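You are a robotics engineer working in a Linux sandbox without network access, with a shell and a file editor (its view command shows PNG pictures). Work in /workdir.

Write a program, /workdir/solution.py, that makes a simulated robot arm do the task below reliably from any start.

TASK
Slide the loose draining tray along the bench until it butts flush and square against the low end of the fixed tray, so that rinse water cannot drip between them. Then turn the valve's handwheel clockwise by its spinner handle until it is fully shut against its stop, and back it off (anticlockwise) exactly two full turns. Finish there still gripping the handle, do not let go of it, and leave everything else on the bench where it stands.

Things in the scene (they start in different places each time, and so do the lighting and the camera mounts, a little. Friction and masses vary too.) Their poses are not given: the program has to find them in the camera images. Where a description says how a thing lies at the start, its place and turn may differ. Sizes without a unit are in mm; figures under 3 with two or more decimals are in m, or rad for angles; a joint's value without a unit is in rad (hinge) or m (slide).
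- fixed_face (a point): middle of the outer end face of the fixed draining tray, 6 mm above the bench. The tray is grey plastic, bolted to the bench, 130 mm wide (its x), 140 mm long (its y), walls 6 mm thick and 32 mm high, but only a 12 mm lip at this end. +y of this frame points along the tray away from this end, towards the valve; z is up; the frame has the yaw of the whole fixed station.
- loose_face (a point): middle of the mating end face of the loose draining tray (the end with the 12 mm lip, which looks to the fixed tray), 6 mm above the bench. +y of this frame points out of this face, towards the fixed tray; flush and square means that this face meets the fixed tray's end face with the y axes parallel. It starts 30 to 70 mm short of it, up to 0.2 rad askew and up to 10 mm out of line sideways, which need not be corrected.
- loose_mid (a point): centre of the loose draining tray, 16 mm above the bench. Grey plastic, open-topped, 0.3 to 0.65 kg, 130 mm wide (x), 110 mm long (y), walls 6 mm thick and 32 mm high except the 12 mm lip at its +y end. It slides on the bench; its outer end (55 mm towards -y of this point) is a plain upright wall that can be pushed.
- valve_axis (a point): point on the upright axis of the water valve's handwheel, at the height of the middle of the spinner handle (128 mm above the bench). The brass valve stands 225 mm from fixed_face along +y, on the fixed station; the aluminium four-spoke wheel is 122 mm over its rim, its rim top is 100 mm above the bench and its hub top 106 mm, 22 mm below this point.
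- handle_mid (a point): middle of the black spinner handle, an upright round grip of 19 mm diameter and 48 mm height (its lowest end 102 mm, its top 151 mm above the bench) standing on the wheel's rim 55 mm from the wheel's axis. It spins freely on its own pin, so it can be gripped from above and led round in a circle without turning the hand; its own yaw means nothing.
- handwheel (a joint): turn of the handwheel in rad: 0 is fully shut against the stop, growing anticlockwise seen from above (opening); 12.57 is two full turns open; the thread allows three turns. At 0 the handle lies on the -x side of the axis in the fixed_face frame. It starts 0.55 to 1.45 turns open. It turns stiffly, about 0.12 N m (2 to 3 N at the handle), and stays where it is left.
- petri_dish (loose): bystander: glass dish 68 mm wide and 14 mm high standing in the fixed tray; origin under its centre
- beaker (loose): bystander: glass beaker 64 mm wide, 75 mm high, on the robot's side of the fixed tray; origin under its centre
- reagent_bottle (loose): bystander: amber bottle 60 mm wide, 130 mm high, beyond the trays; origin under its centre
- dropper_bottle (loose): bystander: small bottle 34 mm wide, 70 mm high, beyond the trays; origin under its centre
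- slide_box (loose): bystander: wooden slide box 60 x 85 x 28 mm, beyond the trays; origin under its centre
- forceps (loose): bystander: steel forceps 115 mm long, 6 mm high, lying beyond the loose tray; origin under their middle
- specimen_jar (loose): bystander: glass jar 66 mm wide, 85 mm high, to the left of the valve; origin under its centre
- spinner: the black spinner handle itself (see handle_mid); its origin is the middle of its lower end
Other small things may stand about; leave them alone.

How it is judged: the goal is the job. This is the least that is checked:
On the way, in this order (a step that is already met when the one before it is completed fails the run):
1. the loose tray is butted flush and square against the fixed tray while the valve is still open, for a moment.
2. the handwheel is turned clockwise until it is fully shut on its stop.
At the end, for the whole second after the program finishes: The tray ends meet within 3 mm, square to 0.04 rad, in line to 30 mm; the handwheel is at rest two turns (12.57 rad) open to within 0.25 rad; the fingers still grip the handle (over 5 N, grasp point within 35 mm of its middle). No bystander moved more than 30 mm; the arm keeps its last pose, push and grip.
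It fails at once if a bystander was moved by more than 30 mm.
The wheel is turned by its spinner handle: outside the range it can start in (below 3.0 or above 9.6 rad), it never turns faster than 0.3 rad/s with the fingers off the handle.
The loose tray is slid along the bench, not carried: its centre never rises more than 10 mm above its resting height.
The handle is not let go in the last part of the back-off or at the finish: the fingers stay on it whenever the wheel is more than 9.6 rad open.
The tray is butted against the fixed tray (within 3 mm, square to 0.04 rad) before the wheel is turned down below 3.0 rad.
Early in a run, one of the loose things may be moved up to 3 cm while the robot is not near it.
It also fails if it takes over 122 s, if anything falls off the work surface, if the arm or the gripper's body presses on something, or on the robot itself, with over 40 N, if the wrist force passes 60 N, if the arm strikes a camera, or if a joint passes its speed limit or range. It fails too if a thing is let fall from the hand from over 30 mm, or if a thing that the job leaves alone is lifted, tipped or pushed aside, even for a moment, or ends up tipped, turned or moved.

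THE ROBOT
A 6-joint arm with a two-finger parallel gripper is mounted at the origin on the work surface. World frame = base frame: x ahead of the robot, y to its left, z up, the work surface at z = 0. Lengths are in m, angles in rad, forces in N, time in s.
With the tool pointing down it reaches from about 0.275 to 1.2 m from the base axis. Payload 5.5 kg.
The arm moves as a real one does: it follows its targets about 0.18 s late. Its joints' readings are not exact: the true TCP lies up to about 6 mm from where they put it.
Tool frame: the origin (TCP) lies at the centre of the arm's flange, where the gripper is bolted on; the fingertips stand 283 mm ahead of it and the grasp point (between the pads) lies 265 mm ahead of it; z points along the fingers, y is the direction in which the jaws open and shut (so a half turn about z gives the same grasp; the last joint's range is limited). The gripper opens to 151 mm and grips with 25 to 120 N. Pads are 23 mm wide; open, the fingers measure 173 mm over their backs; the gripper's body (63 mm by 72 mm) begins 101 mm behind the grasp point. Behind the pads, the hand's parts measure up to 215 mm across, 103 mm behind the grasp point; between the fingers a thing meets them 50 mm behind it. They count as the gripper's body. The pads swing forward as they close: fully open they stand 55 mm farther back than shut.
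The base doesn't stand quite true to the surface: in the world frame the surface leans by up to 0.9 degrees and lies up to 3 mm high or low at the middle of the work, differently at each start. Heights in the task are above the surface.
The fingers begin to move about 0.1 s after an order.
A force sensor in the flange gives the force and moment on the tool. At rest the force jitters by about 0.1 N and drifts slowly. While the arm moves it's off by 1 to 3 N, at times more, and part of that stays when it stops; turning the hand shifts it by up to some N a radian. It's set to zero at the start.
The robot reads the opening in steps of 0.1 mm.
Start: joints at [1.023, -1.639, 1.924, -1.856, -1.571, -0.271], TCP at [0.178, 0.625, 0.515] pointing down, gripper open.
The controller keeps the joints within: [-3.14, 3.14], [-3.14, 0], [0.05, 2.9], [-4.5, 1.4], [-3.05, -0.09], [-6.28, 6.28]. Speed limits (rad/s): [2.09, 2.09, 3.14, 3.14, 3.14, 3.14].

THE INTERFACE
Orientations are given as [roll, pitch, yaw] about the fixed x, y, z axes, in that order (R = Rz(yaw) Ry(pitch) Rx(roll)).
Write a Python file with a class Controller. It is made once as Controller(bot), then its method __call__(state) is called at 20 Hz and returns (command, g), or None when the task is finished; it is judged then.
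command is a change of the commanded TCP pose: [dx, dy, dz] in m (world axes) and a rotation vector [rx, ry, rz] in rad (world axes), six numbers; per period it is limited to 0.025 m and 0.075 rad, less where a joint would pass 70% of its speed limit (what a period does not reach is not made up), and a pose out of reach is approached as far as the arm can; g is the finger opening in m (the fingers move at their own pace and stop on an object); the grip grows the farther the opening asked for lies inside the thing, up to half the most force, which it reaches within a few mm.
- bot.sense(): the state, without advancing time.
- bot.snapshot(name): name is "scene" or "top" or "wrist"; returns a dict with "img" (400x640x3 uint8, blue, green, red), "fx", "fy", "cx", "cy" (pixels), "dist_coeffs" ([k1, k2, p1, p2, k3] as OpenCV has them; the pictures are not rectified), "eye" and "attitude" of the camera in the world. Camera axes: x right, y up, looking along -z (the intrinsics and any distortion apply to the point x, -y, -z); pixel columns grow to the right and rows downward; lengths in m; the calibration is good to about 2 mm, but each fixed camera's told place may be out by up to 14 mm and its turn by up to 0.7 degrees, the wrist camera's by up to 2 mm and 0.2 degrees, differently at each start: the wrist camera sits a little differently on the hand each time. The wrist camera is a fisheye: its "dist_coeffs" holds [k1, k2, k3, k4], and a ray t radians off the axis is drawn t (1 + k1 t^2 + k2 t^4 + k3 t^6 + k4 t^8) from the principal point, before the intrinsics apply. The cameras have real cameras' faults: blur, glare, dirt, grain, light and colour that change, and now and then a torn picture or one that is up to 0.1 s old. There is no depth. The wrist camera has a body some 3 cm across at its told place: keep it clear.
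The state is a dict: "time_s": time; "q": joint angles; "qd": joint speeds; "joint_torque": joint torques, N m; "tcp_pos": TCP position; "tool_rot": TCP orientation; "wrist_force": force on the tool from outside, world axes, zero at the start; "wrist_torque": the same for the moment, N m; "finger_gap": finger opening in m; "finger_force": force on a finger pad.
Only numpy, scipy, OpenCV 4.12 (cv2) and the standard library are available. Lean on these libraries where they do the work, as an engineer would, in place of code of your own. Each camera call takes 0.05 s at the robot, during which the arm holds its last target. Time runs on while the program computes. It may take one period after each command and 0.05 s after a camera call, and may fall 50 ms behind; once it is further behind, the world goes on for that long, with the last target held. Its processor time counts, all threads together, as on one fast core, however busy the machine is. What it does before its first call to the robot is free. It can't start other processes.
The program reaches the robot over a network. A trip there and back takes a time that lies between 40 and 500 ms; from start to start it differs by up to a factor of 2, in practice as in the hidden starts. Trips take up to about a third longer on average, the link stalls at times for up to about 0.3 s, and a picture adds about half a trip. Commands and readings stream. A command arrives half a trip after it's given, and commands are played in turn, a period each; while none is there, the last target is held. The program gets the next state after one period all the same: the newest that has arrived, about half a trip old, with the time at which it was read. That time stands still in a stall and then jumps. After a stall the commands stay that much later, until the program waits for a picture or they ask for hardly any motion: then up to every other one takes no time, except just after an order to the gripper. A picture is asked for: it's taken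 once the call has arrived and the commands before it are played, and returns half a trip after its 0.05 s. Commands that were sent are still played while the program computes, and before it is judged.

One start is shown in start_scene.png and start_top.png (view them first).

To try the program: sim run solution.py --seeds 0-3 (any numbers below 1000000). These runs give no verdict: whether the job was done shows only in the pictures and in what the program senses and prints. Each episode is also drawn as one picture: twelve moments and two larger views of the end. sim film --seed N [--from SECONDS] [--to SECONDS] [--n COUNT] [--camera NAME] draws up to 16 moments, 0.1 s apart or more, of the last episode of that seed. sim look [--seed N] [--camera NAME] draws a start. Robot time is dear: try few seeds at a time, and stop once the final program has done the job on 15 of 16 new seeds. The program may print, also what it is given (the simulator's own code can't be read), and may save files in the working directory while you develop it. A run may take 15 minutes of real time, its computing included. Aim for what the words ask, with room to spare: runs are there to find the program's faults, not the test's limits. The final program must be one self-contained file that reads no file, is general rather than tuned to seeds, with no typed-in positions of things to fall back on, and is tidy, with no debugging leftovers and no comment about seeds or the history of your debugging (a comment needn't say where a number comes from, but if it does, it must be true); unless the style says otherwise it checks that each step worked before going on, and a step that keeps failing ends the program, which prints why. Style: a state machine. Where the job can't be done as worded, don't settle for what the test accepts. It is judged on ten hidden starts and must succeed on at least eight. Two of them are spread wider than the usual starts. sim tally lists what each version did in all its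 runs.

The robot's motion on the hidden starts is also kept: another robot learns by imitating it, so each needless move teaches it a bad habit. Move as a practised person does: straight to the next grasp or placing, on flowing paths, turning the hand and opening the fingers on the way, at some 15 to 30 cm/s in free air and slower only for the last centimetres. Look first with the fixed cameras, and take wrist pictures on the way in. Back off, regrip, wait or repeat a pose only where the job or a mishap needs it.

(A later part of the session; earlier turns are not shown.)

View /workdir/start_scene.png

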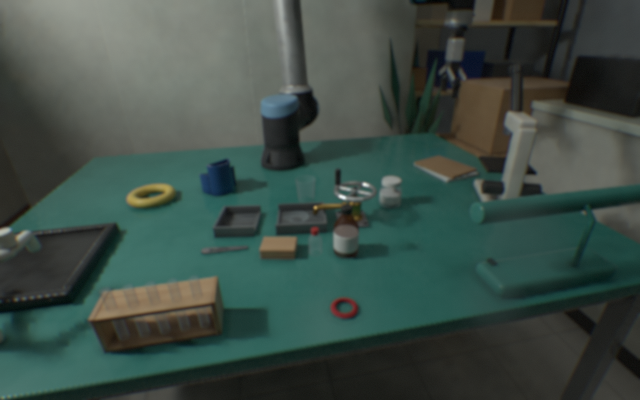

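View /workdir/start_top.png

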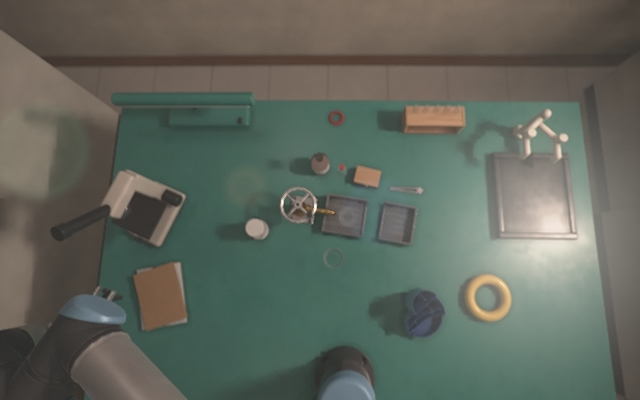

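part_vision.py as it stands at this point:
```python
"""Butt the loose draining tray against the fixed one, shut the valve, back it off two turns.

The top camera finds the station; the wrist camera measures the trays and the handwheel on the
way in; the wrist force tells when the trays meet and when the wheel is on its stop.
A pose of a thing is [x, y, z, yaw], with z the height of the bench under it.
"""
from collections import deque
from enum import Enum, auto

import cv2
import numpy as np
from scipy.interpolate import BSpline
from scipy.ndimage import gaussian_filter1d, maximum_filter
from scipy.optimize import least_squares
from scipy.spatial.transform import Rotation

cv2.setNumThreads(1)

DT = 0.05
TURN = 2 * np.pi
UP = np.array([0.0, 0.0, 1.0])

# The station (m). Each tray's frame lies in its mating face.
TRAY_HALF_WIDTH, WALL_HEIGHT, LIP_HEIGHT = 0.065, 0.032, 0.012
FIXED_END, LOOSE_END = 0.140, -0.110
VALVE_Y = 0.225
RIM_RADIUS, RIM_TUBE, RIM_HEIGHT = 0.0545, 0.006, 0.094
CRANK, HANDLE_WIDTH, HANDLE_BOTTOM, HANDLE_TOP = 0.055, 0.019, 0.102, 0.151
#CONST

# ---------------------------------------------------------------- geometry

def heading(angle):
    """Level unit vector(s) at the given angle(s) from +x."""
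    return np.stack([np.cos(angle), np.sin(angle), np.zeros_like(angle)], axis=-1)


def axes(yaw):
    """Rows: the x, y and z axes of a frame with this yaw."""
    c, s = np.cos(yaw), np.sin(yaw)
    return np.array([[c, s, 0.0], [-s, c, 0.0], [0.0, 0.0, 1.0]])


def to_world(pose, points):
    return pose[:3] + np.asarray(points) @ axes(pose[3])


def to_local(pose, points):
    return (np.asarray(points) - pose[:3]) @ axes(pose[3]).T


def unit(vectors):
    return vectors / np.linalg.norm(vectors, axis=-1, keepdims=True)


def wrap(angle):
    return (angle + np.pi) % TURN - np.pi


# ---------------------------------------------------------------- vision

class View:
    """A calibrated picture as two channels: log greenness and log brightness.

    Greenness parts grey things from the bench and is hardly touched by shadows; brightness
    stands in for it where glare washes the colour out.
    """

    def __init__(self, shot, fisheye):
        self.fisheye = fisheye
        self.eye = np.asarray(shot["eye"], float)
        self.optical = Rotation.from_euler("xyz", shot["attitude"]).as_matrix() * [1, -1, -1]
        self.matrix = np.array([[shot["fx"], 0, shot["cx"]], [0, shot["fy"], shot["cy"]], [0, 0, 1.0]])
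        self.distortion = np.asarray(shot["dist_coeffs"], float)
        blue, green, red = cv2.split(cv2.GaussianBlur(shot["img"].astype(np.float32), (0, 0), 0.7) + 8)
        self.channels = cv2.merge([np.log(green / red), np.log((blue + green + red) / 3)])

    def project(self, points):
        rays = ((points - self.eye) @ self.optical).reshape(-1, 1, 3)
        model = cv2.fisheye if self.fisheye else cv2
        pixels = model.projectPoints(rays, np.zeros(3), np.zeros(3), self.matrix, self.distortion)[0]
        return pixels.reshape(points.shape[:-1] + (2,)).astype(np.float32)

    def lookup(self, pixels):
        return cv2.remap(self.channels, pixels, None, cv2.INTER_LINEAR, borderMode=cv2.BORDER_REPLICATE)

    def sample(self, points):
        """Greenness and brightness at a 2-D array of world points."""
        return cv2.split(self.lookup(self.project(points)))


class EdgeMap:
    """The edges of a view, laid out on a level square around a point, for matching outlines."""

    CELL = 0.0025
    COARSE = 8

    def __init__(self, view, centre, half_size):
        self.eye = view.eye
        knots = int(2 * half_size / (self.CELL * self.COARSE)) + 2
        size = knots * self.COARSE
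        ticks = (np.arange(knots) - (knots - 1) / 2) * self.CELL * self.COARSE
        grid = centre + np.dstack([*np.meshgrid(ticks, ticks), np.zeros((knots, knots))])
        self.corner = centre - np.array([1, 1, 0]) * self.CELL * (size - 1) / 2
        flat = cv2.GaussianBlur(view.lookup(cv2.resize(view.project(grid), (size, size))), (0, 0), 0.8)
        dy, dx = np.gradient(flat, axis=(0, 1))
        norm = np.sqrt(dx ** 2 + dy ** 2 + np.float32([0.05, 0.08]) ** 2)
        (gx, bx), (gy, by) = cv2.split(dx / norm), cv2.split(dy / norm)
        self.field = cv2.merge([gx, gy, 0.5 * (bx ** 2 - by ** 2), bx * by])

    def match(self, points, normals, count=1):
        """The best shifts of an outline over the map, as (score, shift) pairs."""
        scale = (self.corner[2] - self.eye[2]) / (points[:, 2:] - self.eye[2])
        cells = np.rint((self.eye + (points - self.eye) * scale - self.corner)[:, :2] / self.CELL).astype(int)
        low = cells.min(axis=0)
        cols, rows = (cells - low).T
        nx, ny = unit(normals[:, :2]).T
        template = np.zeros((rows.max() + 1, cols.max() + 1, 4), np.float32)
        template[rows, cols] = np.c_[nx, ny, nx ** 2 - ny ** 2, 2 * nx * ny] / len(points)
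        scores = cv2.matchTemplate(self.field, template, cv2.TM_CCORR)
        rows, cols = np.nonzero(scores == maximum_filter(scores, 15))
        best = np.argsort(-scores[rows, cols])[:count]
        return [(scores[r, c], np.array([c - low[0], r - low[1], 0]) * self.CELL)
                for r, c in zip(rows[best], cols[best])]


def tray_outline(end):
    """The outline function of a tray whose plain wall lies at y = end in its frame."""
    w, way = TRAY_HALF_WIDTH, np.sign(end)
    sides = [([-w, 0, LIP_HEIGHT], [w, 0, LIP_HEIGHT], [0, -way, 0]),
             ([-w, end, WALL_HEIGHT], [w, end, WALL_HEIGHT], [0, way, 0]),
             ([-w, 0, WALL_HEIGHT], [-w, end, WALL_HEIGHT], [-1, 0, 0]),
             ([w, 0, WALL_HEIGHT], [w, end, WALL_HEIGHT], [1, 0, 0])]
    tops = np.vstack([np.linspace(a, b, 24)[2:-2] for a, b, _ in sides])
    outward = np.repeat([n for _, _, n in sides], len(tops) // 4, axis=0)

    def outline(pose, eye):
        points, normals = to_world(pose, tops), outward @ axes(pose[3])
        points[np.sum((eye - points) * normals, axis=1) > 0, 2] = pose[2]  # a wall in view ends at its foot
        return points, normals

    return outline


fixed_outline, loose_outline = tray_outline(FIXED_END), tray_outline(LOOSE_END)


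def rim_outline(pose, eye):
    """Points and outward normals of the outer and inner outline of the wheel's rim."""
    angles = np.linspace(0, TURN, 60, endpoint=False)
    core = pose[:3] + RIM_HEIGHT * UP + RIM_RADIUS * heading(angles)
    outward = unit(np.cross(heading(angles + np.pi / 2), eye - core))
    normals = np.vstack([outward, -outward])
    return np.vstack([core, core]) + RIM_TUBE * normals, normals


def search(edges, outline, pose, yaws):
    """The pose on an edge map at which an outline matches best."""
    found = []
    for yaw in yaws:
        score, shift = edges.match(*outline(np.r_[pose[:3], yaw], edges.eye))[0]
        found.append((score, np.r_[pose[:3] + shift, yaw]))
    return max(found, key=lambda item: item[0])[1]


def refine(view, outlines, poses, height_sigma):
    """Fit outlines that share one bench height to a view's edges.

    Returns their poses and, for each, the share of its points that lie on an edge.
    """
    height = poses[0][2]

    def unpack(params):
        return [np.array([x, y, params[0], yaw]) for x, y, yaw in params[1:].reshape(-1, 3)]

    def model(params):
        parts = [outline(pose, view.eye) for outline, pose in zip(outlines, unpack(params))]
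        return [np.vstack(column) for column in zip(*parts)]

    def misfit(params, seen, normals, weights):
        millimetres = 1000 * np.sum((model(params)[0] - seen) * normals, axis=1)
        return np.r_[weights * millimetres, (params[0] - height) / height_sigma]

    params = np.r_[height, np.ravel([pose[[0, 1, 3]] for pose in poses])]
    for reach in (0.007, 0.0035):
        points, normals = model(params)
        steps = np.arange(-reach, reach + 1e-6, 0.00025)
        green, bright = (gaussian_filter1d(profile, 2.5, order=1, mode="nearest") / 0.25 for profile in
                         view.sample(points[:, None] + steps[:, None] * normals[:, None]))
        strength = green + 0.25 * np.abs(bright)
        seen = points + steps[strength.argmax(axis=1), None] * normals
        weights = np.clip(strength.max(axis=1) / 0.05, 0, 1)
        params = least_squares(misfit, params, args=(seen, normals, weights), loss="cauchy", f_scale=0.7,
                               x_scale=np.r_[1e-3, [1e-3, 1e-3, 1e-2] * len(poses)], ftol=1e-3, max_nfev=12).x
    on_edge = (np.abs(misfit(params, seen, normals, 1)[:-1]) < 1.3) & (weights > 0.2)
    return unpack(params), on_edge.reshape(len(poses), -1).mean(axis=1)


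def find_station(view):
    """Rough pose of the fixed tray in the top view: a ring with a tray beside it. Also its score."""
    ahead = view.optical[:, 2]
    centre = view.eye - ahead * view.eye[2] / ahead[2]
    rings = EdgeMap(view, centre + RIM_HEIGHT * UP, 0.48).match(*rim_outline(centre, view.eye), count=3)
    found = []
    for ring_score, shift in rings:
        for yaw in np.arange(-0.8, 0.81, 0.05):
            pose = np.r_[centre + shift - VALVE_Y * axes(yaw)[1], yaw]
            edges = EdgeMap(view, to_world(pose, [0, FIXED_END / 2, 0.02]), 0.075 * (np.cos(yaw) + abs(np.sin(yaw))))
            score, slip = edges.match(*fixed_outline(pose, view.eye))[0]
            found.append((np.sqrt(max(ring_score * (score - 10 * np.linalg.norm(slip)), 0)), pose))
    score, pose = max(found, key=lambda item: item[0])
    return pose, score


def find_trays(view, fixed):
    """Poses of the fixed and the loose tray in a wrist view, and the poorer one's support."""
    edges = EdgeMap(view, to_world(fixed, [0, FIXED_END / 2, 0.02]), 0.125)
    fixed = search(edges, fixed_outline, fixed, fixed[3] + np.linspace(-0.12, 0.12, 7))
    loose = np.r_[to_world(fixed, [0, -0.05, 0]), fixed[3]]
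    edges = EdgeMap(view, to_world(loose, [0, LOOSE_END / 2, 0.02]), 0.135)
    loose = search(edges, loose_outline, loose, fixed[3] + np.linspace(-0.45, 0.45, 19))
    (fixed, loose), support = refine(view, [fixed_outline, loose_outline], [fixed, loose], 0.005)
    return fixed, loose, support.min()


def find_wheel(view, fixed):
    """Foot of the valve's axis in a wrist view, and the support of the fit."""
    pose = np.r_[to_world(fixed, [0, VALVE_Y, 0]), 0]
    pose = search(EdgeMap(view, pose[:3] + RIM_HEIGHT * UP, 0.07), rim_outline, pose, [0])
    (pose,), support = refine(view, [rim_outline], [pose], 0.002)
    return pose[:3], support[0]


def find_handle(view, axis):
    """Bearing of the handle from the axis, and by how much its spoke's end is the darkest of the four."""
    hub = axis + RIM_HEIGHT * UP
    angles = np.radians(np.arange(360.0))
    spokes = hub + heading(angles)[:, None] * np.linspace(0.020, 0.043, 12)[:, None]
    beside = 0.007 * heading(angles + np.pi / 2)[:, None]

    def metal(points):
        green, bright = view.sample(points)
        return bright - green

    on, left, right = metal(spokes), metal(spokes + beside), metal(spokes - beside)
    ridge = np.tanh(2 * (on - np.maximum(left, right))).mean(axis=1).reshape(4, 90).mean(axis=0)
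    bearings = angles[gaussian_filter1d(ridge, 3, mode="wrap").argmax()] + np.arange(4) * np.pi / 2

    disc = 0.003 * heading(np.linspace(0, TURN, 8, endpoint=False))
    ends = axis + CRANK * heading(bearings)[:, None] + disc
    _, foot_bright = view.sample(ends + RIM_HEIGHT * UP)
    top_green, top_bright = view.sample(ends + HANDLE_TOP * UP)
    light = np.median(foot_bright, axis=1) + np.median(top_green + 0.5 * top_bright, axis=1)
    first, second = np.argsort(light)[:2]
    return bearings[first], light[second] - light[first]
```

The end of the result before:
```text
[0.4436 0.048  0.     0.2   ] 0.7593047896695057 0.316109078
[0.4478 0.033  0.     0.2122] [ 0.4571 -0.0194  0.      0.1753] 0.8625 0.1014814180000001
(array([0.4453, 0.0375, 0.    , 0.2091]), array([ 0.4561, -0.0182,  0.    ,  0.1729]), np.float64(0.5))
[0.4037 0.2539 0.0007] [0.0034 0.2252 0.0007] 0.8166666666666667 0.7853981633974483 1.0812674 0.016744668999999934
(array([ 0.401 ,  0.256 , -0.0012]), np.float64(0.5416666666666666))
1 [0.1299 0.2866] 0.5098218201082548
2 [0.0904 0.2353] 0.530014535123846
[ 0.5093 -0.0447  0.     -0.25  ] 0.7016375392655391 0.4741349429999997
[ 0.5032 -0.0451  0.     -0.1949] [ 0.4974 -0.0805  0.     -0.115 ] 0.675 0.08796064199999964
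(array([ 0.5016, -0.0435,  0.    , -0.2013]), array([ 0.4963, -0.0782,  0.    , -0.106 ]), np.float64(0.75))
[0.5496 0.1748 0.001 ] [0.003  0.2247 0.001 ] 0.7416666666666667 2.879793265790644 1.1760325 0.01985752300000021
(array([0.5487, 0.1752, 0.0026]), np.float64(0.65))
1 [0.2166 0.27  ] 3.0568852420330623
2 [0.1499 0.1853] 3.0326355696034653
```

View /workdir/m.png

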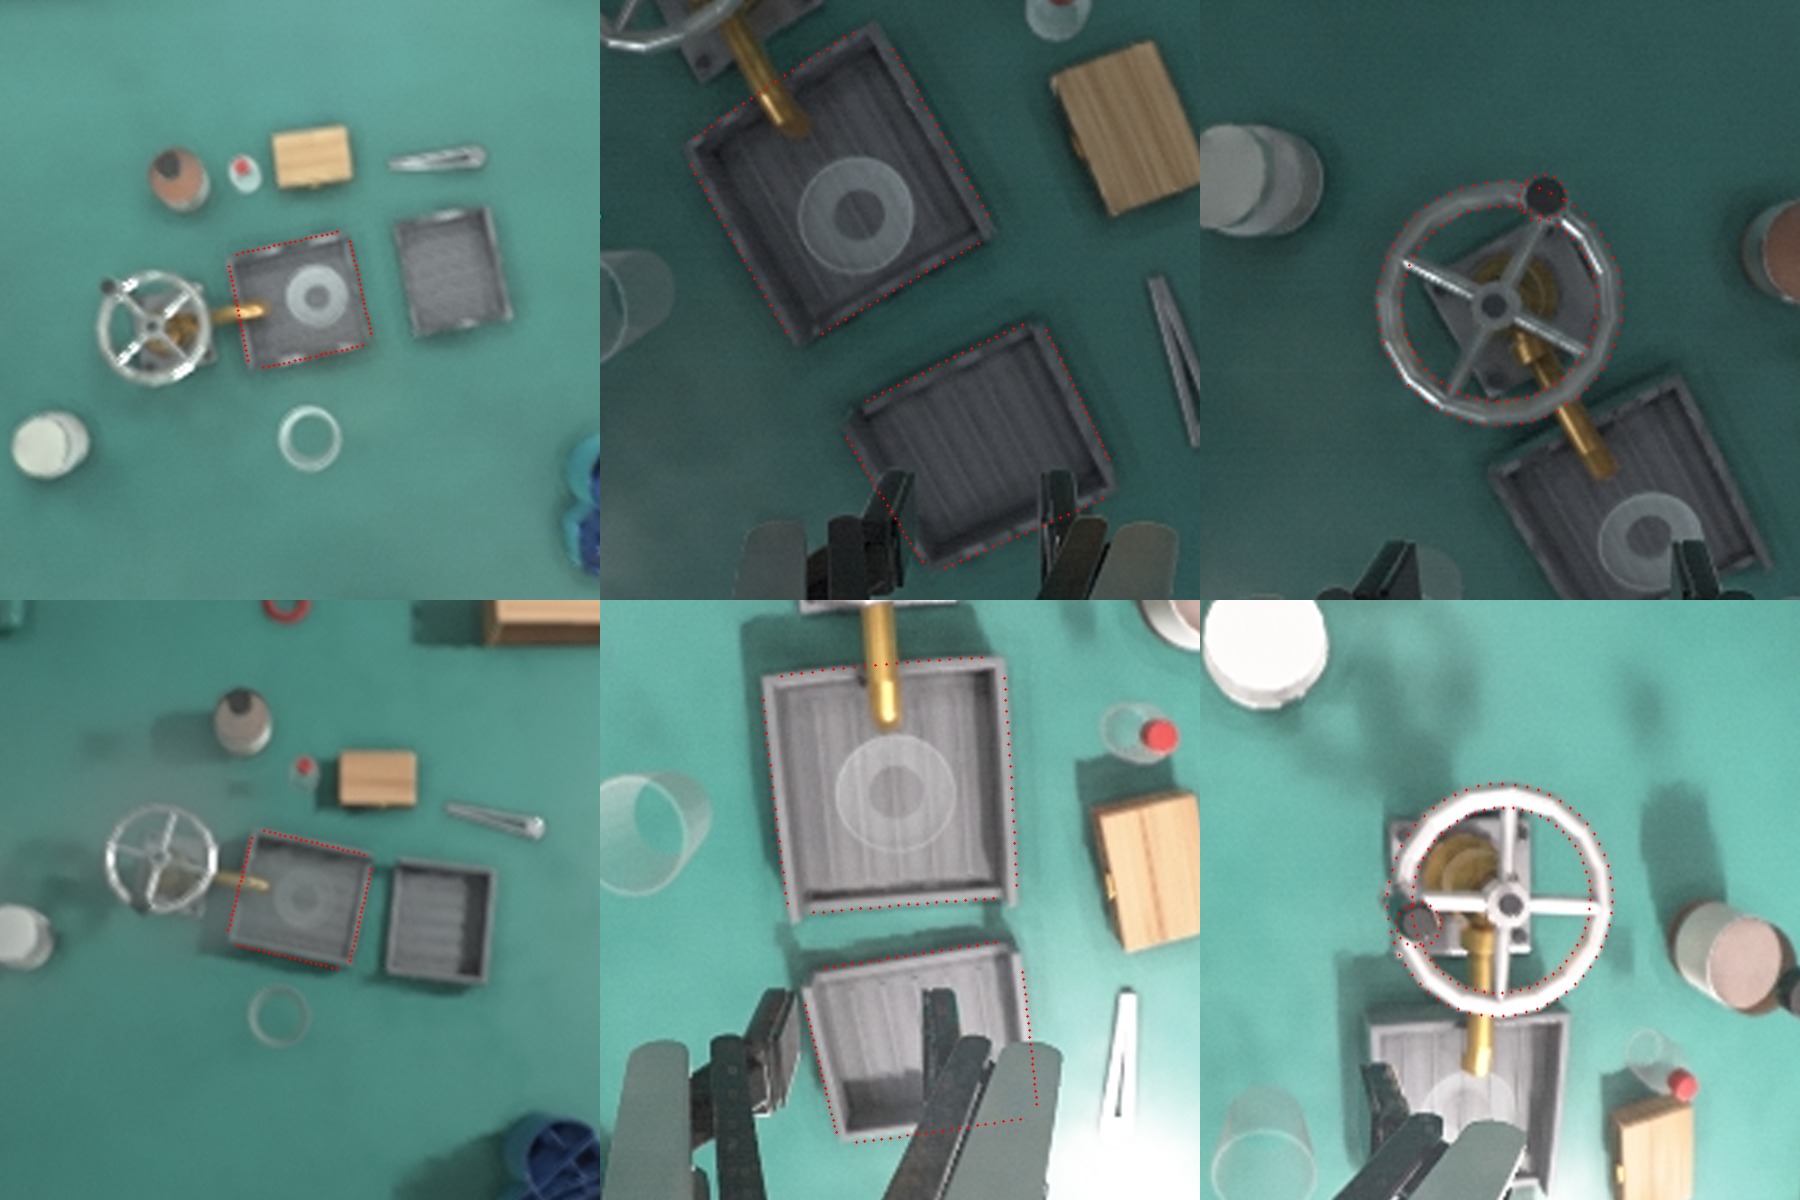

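```bash
cd /workdir; python3 - <<'E'
s=open('part_vision.py').read()
s=s.replace('''ends at its foot
        return points, normals
''','''ends at its foot
        return points, unit(np.cross(np.cross(UP, normals), eye - points))
''')
s=s.replace('''    """The outline function of a tray whose plain wall lies at y = end in its frame."""''','''    """The outline function of a tray whose plain wall lies at y = end in its frame.

    An outline is a set of points with their outward normals, which lie across the line of sight.
    """''')
a=s.index('    def match(self'); b=s.index('        scores = cv2.matchTemplate')
s=s[:a]+'''    def trace(self, points, normals):
        """The cells (column, row) an outline falls on, and the field it should give there."""
        scale = (self.corner[2] - self.eye[2]) / (points[:, 2:] - self.eye[2])
        cells = np.rint((self.eye + (points - self.eye) * scale - self.corner)[:, :2] / self.CELL).astype(int)
        nx, ny = unit(normals[:, :2]).T
        return cells, np.c_[nx, ny, nx ** 2 - ny ** 2, 2 * nx * ny] / len(points)

    def score(self, points, normals):
        """How well an outline matches where it lies."""
        cells, expected = self.trace(points, normals)
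        cols, rows = np.clip(cells, 0, len(self.field) - 1).T
        return np.sum(self.field[rows, cols] * expected)

    def match(self, points, normals, count=1):
        """The best shifts of an outline over the map, as (score, shift) pairs."""
        cells, expected = self.trace(points, normals)
        low = cells.min(axis=0)
        cols, rows = (cells - low).T
        template = np.zeros((rows.max() + 1, cols.max() + 1, 4), np.float32)
        template[rows, cols] = expected
'''+s[b:]
a=s.index('    found = []\n    for ring_score'); b=s.index('    score, pose = max(found')
s=s[:a]+'''    edges = EdgeMap(view, centre + 0.02 * UP, 0.48)
    found = []
    for ring_score, shift in rings:
        for yaw in np.arange(-0.8, 0.81, 0.02):
            pose = np.r_[centre + shift - VALVE_Y * axes(yaw)[1], yaw]
            found.append((min(ring_score, edges.score(*fixed_outline(pose, view.eye))), pose))
'''+s[b:]
s=s.replace('ftol=1e-3, max_nfev=12','ftol=1e-3')
open('part_vision.py','w').write(s)
E
python3 t1.py
cat > part_const.py <<'E'

# The hand (m).
FINGER_LENGTH, GRASP_LENGTH, FINGER_LINK, PAD_HALF_WIDTH = 0.283, 0.265, 0.080, 0.0115
OPENING, GRIP_OPENING = 0.060, 0.016
PUSH_HEIGHT = 0.014     # fingertips above the bench
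GRASP_HEIGHT = 0.133    # grasp point above the bench
LOOK_HEIGHT = 0.465     # flange above the bench; the fingertips clear the handle

# Motion (m, rad, s).
FREE_SPEED, PUSH_SPEED, CREEP_SPEED, ACCELERATION = 0.28, 0.07, 0.003, 0.6
CRANK_SPEED = 0.06
E
cat > part_ctrl.py <<'E'


# ---------------------------------------------------------------- motion

def curve(controls):
    """A smooth path from the first point to the last that rounds the corners between."""
    degree = min(2, len(controls) - 1)
    knots = np.r_[[0] * degree, np.linspace(0, 1, len(controls) - degree + 1), [1] * degree]
    return BSpline(knots, np.array(controls), degree)(np.linspace(0, 1, 200))


def pace(along, limits, end_speed=0.0, acceleration=ACCELERATION):
    """Distance covered after each period, from rest, under speed limits given along a path."""
    squares = np.r_[0, np.broadcast_to(limits, along.shape)[1:-1], end_speed] ** 2
    gain = 2 * acceleration * along
    squares = np.minimum.accumulate(squares - gain) + gain
    squares = np.minimum.accumulate((squares + gain)[::-1])[::-1] - gain
    speeds = np.sqrt(np.maximum(squares, 1e-12))
    times = np.r_[0, np.cumsum(2 * np.diff(along) / (speeds[1:] + speeds[:-1]))]
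    return np.interp(np.linspace(0, times[-1], int(times[-1] / DT) + 2)[1:], times, along)


class Controller:
    def __init__(self, bot):
        self.bot = bot
        self.now = bot.sense()
        self.target = np.array(self.now["tcp_pos"], float)
        self.yaw = self.now["tool_rot"][2]
        self.opening = OPENING
        self.state = 'a'
        self.steps = self.run()

    def __call__(self, state):
        self.now = state
        return next(self.steps, None)

    def command(self, target, yaw=None):
        yaw = self.yaw if yaw is None else yaw
        change = np.r_[target - self.target, 0, 0, yaw - self.yaw]
        self.target, self.yaw = np.array(target), yaw
        return change, self.opening

    def hold(self, seconds):
        for _ in range(round(seconds / DT)):
            yield self.command(self.target)

    def follow(self, path, limits=FREE_SPEED, yaw=None, end_speed=0.0):
        along = np.r_[0, np.cumsum(np.linalg.norm(np.diff(path, axis=0), axis=1) + 1e-9)]
        bend = np.linalg.norm(np.gradient(np.gradient(path, along, axis=0), along, axis=0), axis=1)
        limits = np.minimum(limits, np.sqrt(ACCELERATION / (bend + 1e-6)))
        first, turn = self.yaw, 0.0 if yaw is None else yaw - self.yaw
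        for distance in pace(along, limits, end_speed):
            share = min(distance / (0.7 * along[-1]), 1.0)
            point = np.array([np.interp(distance, along, column) for column in path.T])
            yield self.command(point, first + turn * share ** 2 * (3 - 2 * share))

    def look(self, camera):
        return View(self.bot.snapshot(camera), fisheye=camera == "wrist")

    def run(self):
        fixed, sc = find_station(self.look("top")); print(fixed, sc)
        yield from self.follow(curve([self.target, to_world(fixed, [0, -0.16, LOOK_HEIGHT])]), yaw=fixed[3] + np.pi / 2)
        yield from self.hold(0.25)
        fixed, loose, s = find_trays(self.look("wrist"), fixed); print(fixed, loose, s)
        print(find_trays(self.look("wrist"), fixed))
        z = PUSH_HEIGHT + FINGER_LENGTH - FINGER_LINK + np.sqrt(FINGER_LINK ** 2 - (OPENING / 2) ** 2)
        x = to_local(fixed, to_world(loose, [0, LOOSE_END, 0]))[0]
        y = to_local(fixed, to_world(loose, [[-.045, LOOSE_END, 0], [.045, LOOSE_END, 0]]))[:, 1].min() - PAD_HALF_WIDTH
        end = LOOSE_END - PAD_HALF_WIDTH
        path = curve([self.target, *to_world(fixed, [[x, y - .028, z + .06], [x, y - .028, z], [x, min(y + .02, end - .008), z], [x, end - .005, z]])])
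        self.state = 'push'
        yield from self.follow(path, np.where(to_local(fixed, path)[:, 2] < z + .004, PUSH_SPEED, FREE_SPEED), fixed[3] + np.pi / 2, CREEP_SPEED)
        d = axes(fixed[3])[1]
        self.state = 'creep'
        while -self.now["wrist_force"] @ d < 14 and to_local(fixed, self.target)[1] < end + .008:
            yield self.command(self.target + d * CREEP_SPEED * DT)
        print('end', to_local(fixed, self.target)[1] - end)
        yield from self.hold(0.6)
        self.look("wrist")
        self.state = 'go'
        here = to_local(fixed, self.target)
        yield from self.follow(curve([self.target, *to_world(fixed, [here + [0, -.012, .002], [x, here[1] - .012, LOOK_HEIGHT], [0, VALVE_Y - .085, LOOK_HEIGHT]])]))
        yield from self.hold(0.25)
        v = self.look("wrist")
        axis, s = find_wheel(v, fixed); b, m = find_handle(v, axis); print(axis, to_local(fixed, axis), s, b, m)
        print(find_wheel(self.look("wrist"), fixed))
        centre = axis + (GRASP_HEIGHT + GRASP_LENGTH) * UP
        g = centre + CRANK * heading(b)
        yield from self.follow(curve([self.target, np.r_[g[:2], self.target[2]], g + .02 * UP, g]))
        self.look("wrist")
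        self.state = 'grip'
        self.opening = GRIP_OPENING
        yield from self.hold(1.5)
        self.look("wrist")
        opened = (b - fixed[3]) % TURN + np.pi
        print('opened', opened)
        self.dbg = dict(fixed=fixed, centre=centre, b=b, opened=opened)
        self.state = 'crank'
        for s in pace(np.linspace(0, (opened - .1) * CRANK, 400), CRANK_SPEED, CREEP_SPEED):
            a = b - s / CRANK
            yield self.command(centre + CRANK * heading(a))
            if np.linalg.norm(self.now["wrist_force"]) > 45: return
        self.state = 'seat'
        while self.now["wrist_force"] @ heading(a + np.pi / 2) < 12 and a > b - opened - .15:
            a -= CREEP_SPEED * DT / CRANK
            yield self.command(centre + CRANK * heading(a))
        print('stop', a - (b - opened))
        yield from self.hold(0.6)
        self.state = 'back'
        for s in pace(np.linspace(0, 2 * TURN * CRANK, 400), .11):
            yield self.command(centre + CRANK * heading(a + s / CRANK))
            if np.linalg.norm(self.now["wrist_force"]) > 45: return
        yield from self.hold(0.8)
E
cat > part_log.py <<'E'


import pickle as _p
np.set_printoptions(precision=4, suppress=True)
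_Base = Controller
class _Bot:
    def __init__(s, bot): s.b = bot; s.pics = []; s.f = None; s.n = 0
    def sense(s): return s.b.sense()
    def snapshot(s, n):
        p = s.b.snapshot(n)
        if s.f is None:
            name = 'data/run_%d.pkl' % int(abs(p['eye'][0] * 1e6)); print(name); s.f = open(name, 'wb', buffering=0)
        s.f.write(_p.dumps(('pic', dict(p, name=n, st=s.b.sense())))); return p
class Controller(_Base):
    def __init__(s, bot): super().__init__(_Bot(bot))
    def __call__(s, st):
        c = super().__call__(st)
        d = {k: (np.array(v) if isinstance(v, np.ndarray) else v) for k, v in vars(s).items() if isinstance(v, (np.ndarray, float, int)) or k == 'dbg'}
        s.bot.f.write(_p.dumps(('tick', dict(d, st=st, state=getattr(s.state, 'name', s.state))))); return c
E
cat > build.sh <<'E'
python3 - <<'P'
r=lambda n:open(n).read()
s=r('part_vision.py').replace('#CONST\n',r('part_const.py')+'\n')+r('part_ctrl.py')
open('solution.py','w').write(s); open('dev.py','w').write(s+r('part_log.py'))
P
E
cat > util.py <<'E'
import pickle,numpy as np,glob,cv2,os
np.set_printoptions(precision=4,suppress=True,linewidth=160)
def load(f):
    P,L=[],[]
    with open(f,'rb') as h:
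        while True:
            try: k,v=pickle.load(h)
            except EOFError: break
            (P if k=='pic' else L).append(v)
    return P,L
def runs(n=0): return sorted(glob.glob('data/run*'),key=os.path.getmtime)[-n:]
def draw(v,img,pts,S=3,size=(600,600)):
    im=cv2.resize(img,None,fx=S,fy=S,interpolation=cv2.INTER_CUBIC)
    P=(v.project(pts)+.5)*S-.5
    for p in P: cv2.circle(im,tuple(np.rint(p).astype(int)),1,(0,0,255),-1)
    c=(P.min(0)+P.max(0))/2
    return cv2.getRectSubPix(im,size,tuple(map(float,c)))
E
sh build.sh; sim run dev.py --seeds 2-3
```

```text
[0.4392 0.0472 0.     0.18  ] 0.74288654 0.0861779079999998
[0.4484 0.0331 0.0025 0.2112] [ 0.4575 -0.0186  0.0025  0.1742] 0.8625 0.10853085600000001
(array([0.4458, 0.0372, 0.0009, 0.2088]), array([ 0.4564, -0.0184,  0.0009,  0.1739]), np.float64(0.5))
[0.4038 0.2539 0.0012] [ 0.0027  0.2252 -0.0012] 0.8166666666666667 0.7853981633974483 1.0689807 0.017883219999999866
(array([ 0.401 ,  0.2561, -0.0014]), np.float64(0.5416666666666666))
1 [0.1299 0.2866] 0.5098218201082548
2 [0.0904 0.2353] 0.530014535123846
[ 0.5028 -0.043   0.     -0.28  ] 0.60937846 0.32077497
[ 0.5033 -0.0439  0.0048 -0.2011] [ 0.4978 -0.079   0.0048 -0.1071] 0.6375 0.09673402200000014
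(array([ 0.5015, -0.0434, -0.0006, -0.2007]), array([ 0.4965, -0.077 , -0.0006, -0.1102]), np.float64(0.75))
[0.5495 0.1748 0.0014] [ 0.0016  0.2236 -0.0034] 0.7416666666666667 2.879793265790644 1.174748 0.01662964899999997
(array([0.5487, 0.175 , 0.0033]), np.float64(0.6333333333333333))
1 [0.2166 0.27  ] 3.0568852420330623
2 [0.1499 0.1853] 3.0326355696034653
seed 2: ran (36.03 s, 0.32 s of it while the program computed)
  peaks (forces smoothed over 0.04 s; joint_speed as a share of its limit): {'wrist_N': 28.02, 'joint_speed': 0.36}
  printed:
    data/run_358321.pkl
    [ 0.4992  0.0355  0.     -0.22  ] 0.7082685
    [ 0.493   0.0335  0.0002 -0.1704] [ 0.4977 -0.0084  0.0002 -0.3485] 0.75
    (array([ 0.4931,  0.0338,  0.0001, -0.1688]), array([ 0.4977, -0.0084,  0.0001, -0.3486]), np.float64(0.7375))
    end 0.004599999999999674
    [ 0.5314  0.255  -0.0012] [ 0.0003  0.2247 -0.0014] 0.8583333333333333 3.07177948351002 0.744071
    (array([ 0.5314,  0.2549, -0.0011]), np.float64(0.8416666666666667))
    opened 6.383726164050579
    stop -0.058181818181829215
seed 3: ran (36.94 s, 0.28 s of it while the program computed)
  peaks (forces smoothed over 0.04 s; joint_speed as a share of its limit): {'wrist_N': 29.97, 'joint_speed': 0.39}
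  printed:
    data/run_355078.pkl
    [0.4337 0.0002 0.     0.    ] 0.7384482
    [ 0.4399  0.0129 -0.0016  0.0479] [ 0.4417 -0.039  -0.0016 -0.0896] 0.725
    (array([ 0.4397,  0.013 , -0.0016,  0.0459]), array([ 0.4417, -0.039 , -0.0016, -0.0903]), np.float64(0.7125))
    end 0.0038500000000002282
    [ 0.4291  0.2376 -0.005 ] [ 0.      0.225  -0.0034] 0.7916666666666666 2.076941809873252 0.9535184
    (array([ 0.429 ,  0.2376, -0.0053]), np.float64(0.8416666666666667))
    opened 5.170620509213336
    stop -0.0772727272727396
seed 2 drawn, picture: /workdir/pics/film_4_2.png
seed 3 drawn, picture: /workdir/pics/film_4_3.png
2 run
```

```bash
cd /workdir; cat > plot.py <<'E'
from util import *
import sys
from solution import *
def panel(T,Ys,lim,marks,W=1800,H=230):
    im=np.full((H,W,3),255,np.uint8); X=lambda t:(np.array(t)/T[-1]*(W-1)).astype(int)
    for g in np.linspace(-lim,lim,7):
        y=int(H/2-g/lim*H/2); cv2.line(im,(0,y),(W,y),(210,210,210)); cv2.putText(im,'%g'%g,(0,y-2),0,.4,(0,0,0))
    for t,n in marks: cv2.line(im,(int(X(t)),0),(int(X(t)),H),(150,150,150)); cv2.putText(im,'%s %.1f'%(n[:6],t),(int(X(t)),12+12*(marks.index((t,n))%2)),0,.4,(0,0,0))
    for y,c in zip(Ys,[(0,0,255),(0,150,0),(255,0,0),(0,0,0)]): cv2.polylines(im,[np.c_[X(T),H/2-y/lim*H/2].astype(np.int32)],False,c,1,cv2.LINE_AA)
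    return im
out=[]
for f in (runs(int(sys.argv[1])) if sys.argv[1].isdigit() else sys.argv[1:]):
    P,L=load(f); T=np.array([l['st']['time_s'] for l in L]); F=np.array([l['st']['wrist_force'] for l in L]); X=np.array([l['st']['tcp_pos'] for l in L])
    marks=[(T[i],L[i]['state']) for i in range(1,len(L)) if L[i]['state']!=L[i-1]['state']]
    d=L[-1].get('dbg',L[-1]); Fl=F@axes(d['fixed'][3]).T; r=X-d['centre']; r[:,2]=0; u=unit(r); t=np.cross(UP,u)
    out.append(panel(T,[*Fl.T,np.array([l['st']['finger_force'] for l in L])/3],30,marks))
    out.append(panel(T,[(F*u).sum(1),(F*t).sum(1),np.clip((np.linalg.norm(r,axis=1)-CRANK)*1e3,-20,20),np.array([l['st']['finger_gap']*1e3-19 for l in L])],15,marks))
cv2.imwrite('m.png',np.vstack(out))
E
python3 plot.py 2; python3 -c "
from util import *
cv2.imwrite('m2.png',np.vstack([np.hstack([cv2.resize(load(f)[0][i]['img'][:280,160:480],None,fx=2,fy=2,interpolation=cv2.INTER_CUBIC) for i in (3,6,7)]) for f in runs(2)]))"
```

View /workdir/m.png

View /workdir/m2.png

View /workdir/pics/film_4_2.png

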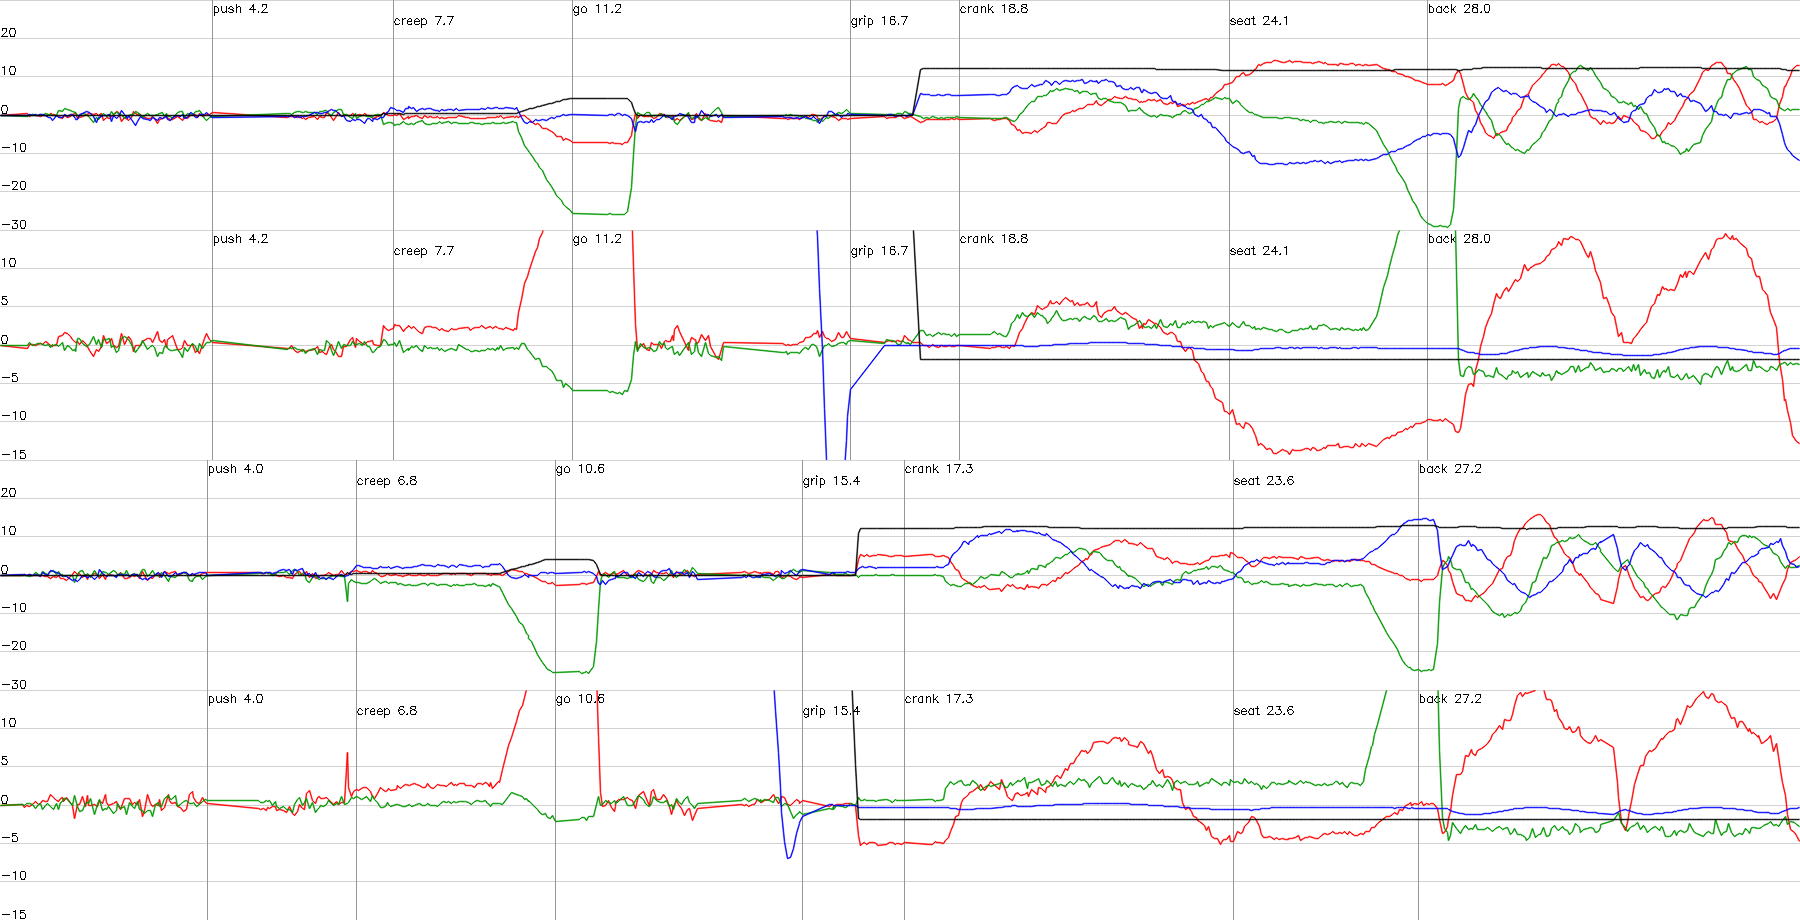

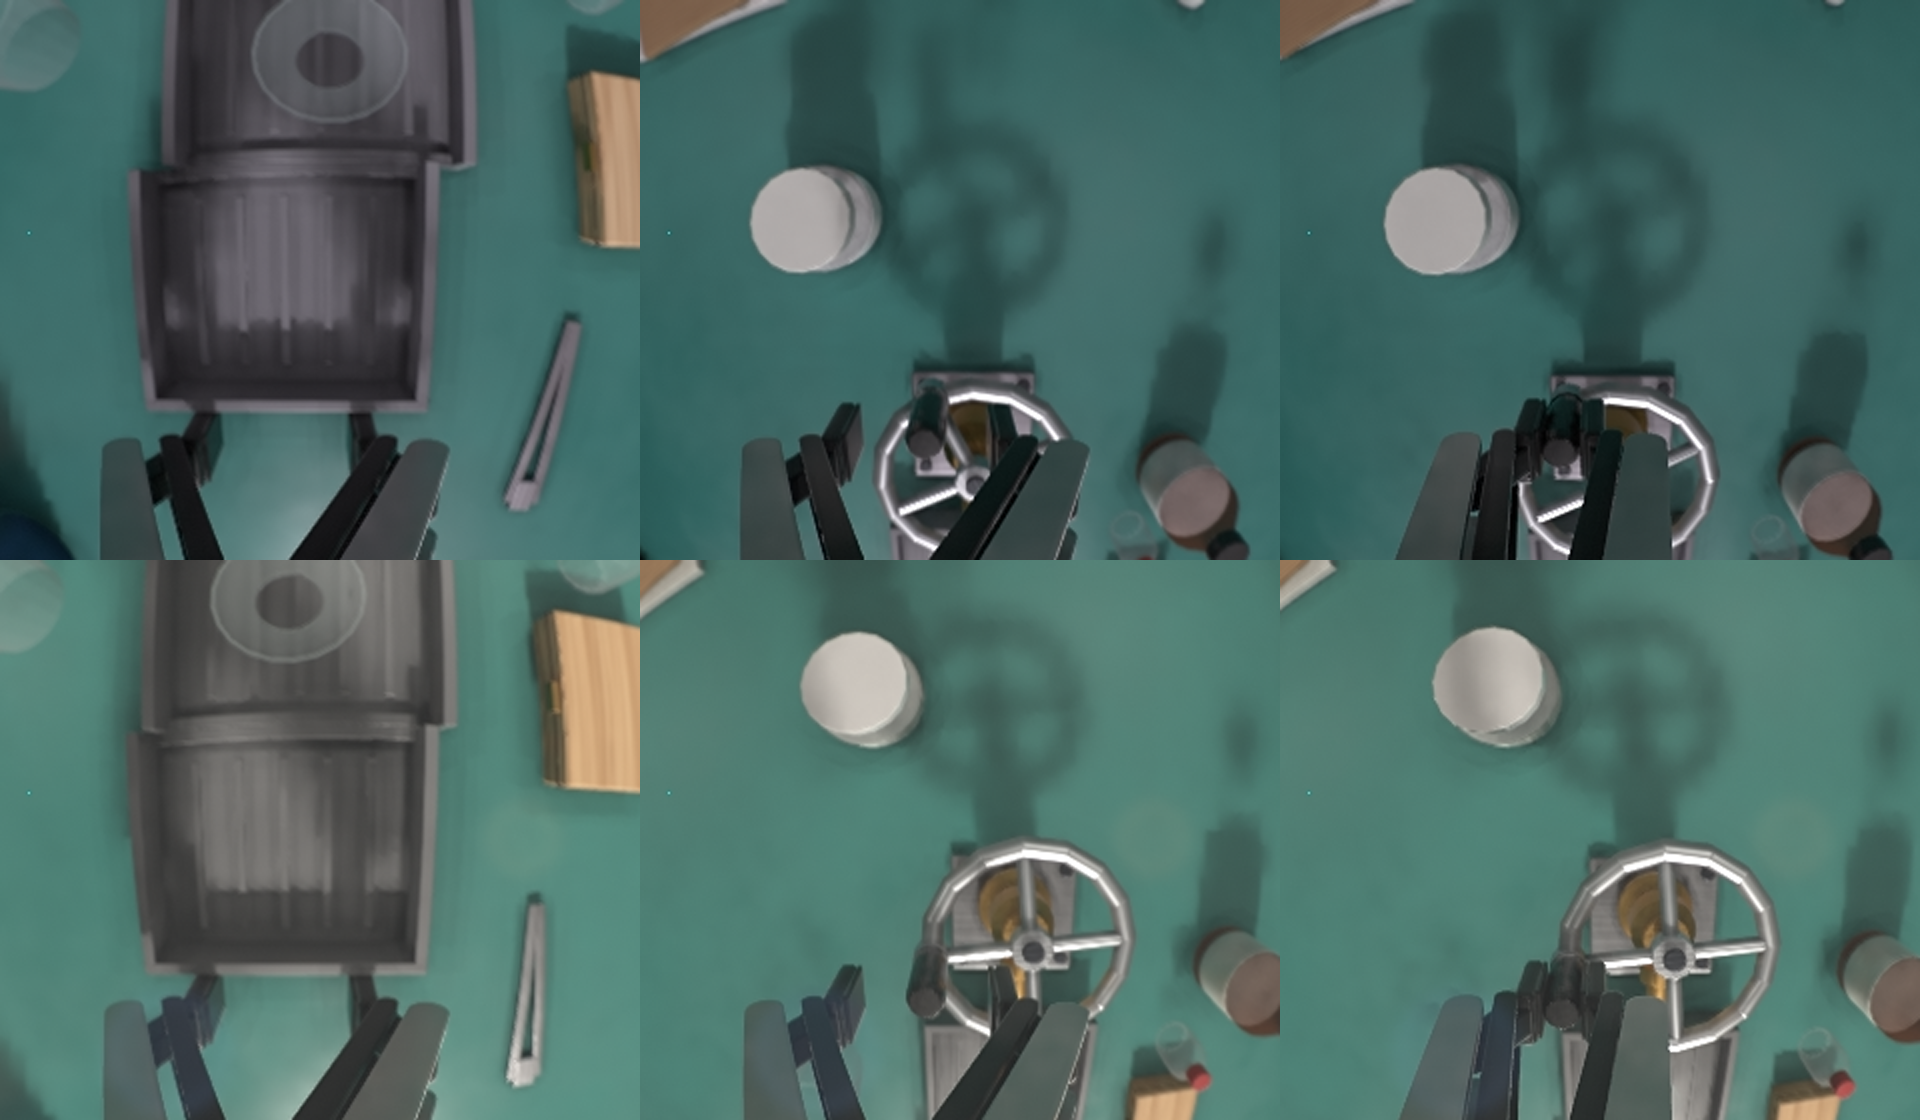

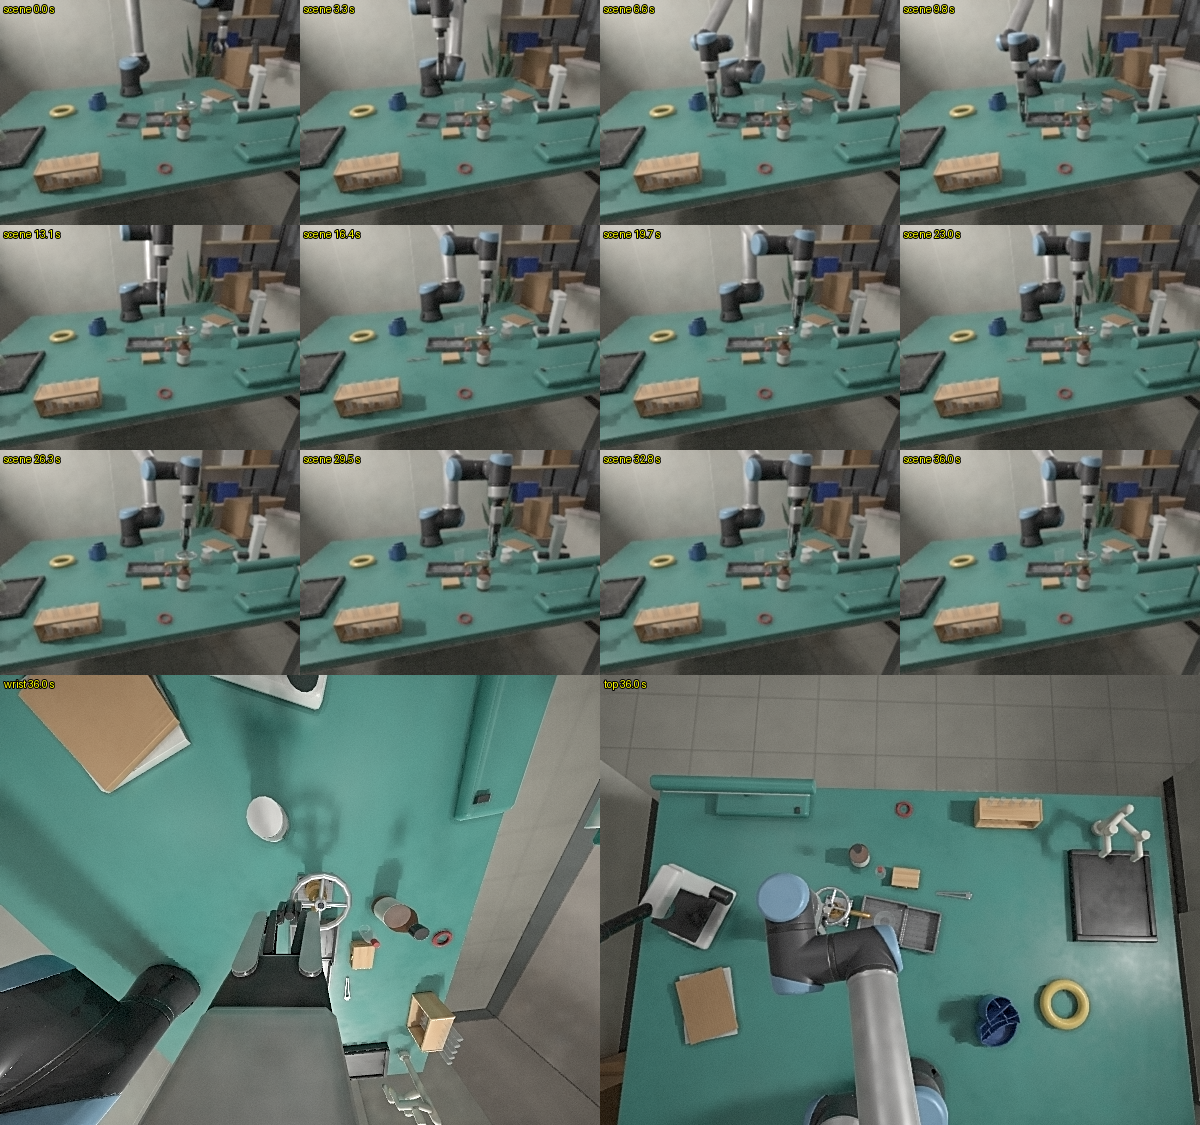

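```bash
cd /workdir; cat > t2.py <<'E'
from util import *
from solution import *
for f in runs(2):
    P,L=load(f); d=L[-1]['dbg']; y=axes(d['fixed'][3])[1]
    for s in('creep','seat'):
        M=[l for l in L if l['state']==s]; F=np.array([-l['st']['wrist_force']@y for l in M]); X=np.array([l['st']['tcp_pos']@y for l in M])*1e3
        k,c=np.polyfit(X[F>5],F[F>5],1); x0=-c/k; print(s,'k meas',k,'k cmd',F[-1]/(M[-1]['target']@y*1e3-x0), 'contact',x0-1e3*(d['fixed'][:3]@y-.1215 if s=='creep' else d['centre']@y))
E
python3 t2.py
```

```text
creep k meas 10.732425976023679 k cmd 6.654517445462938 contact 0.11918884063467772
seat k meas 11.165630070038425 k cmd 7.915289008660479 contact 0.7271010930751629
creep k meas 12.263347601131024 k cmd 8.228571508095403 contact 1.4956359858019654
seat k meas 11.884751340752407 k cmd 8.778478584370394 contact 0.374238043371804
```

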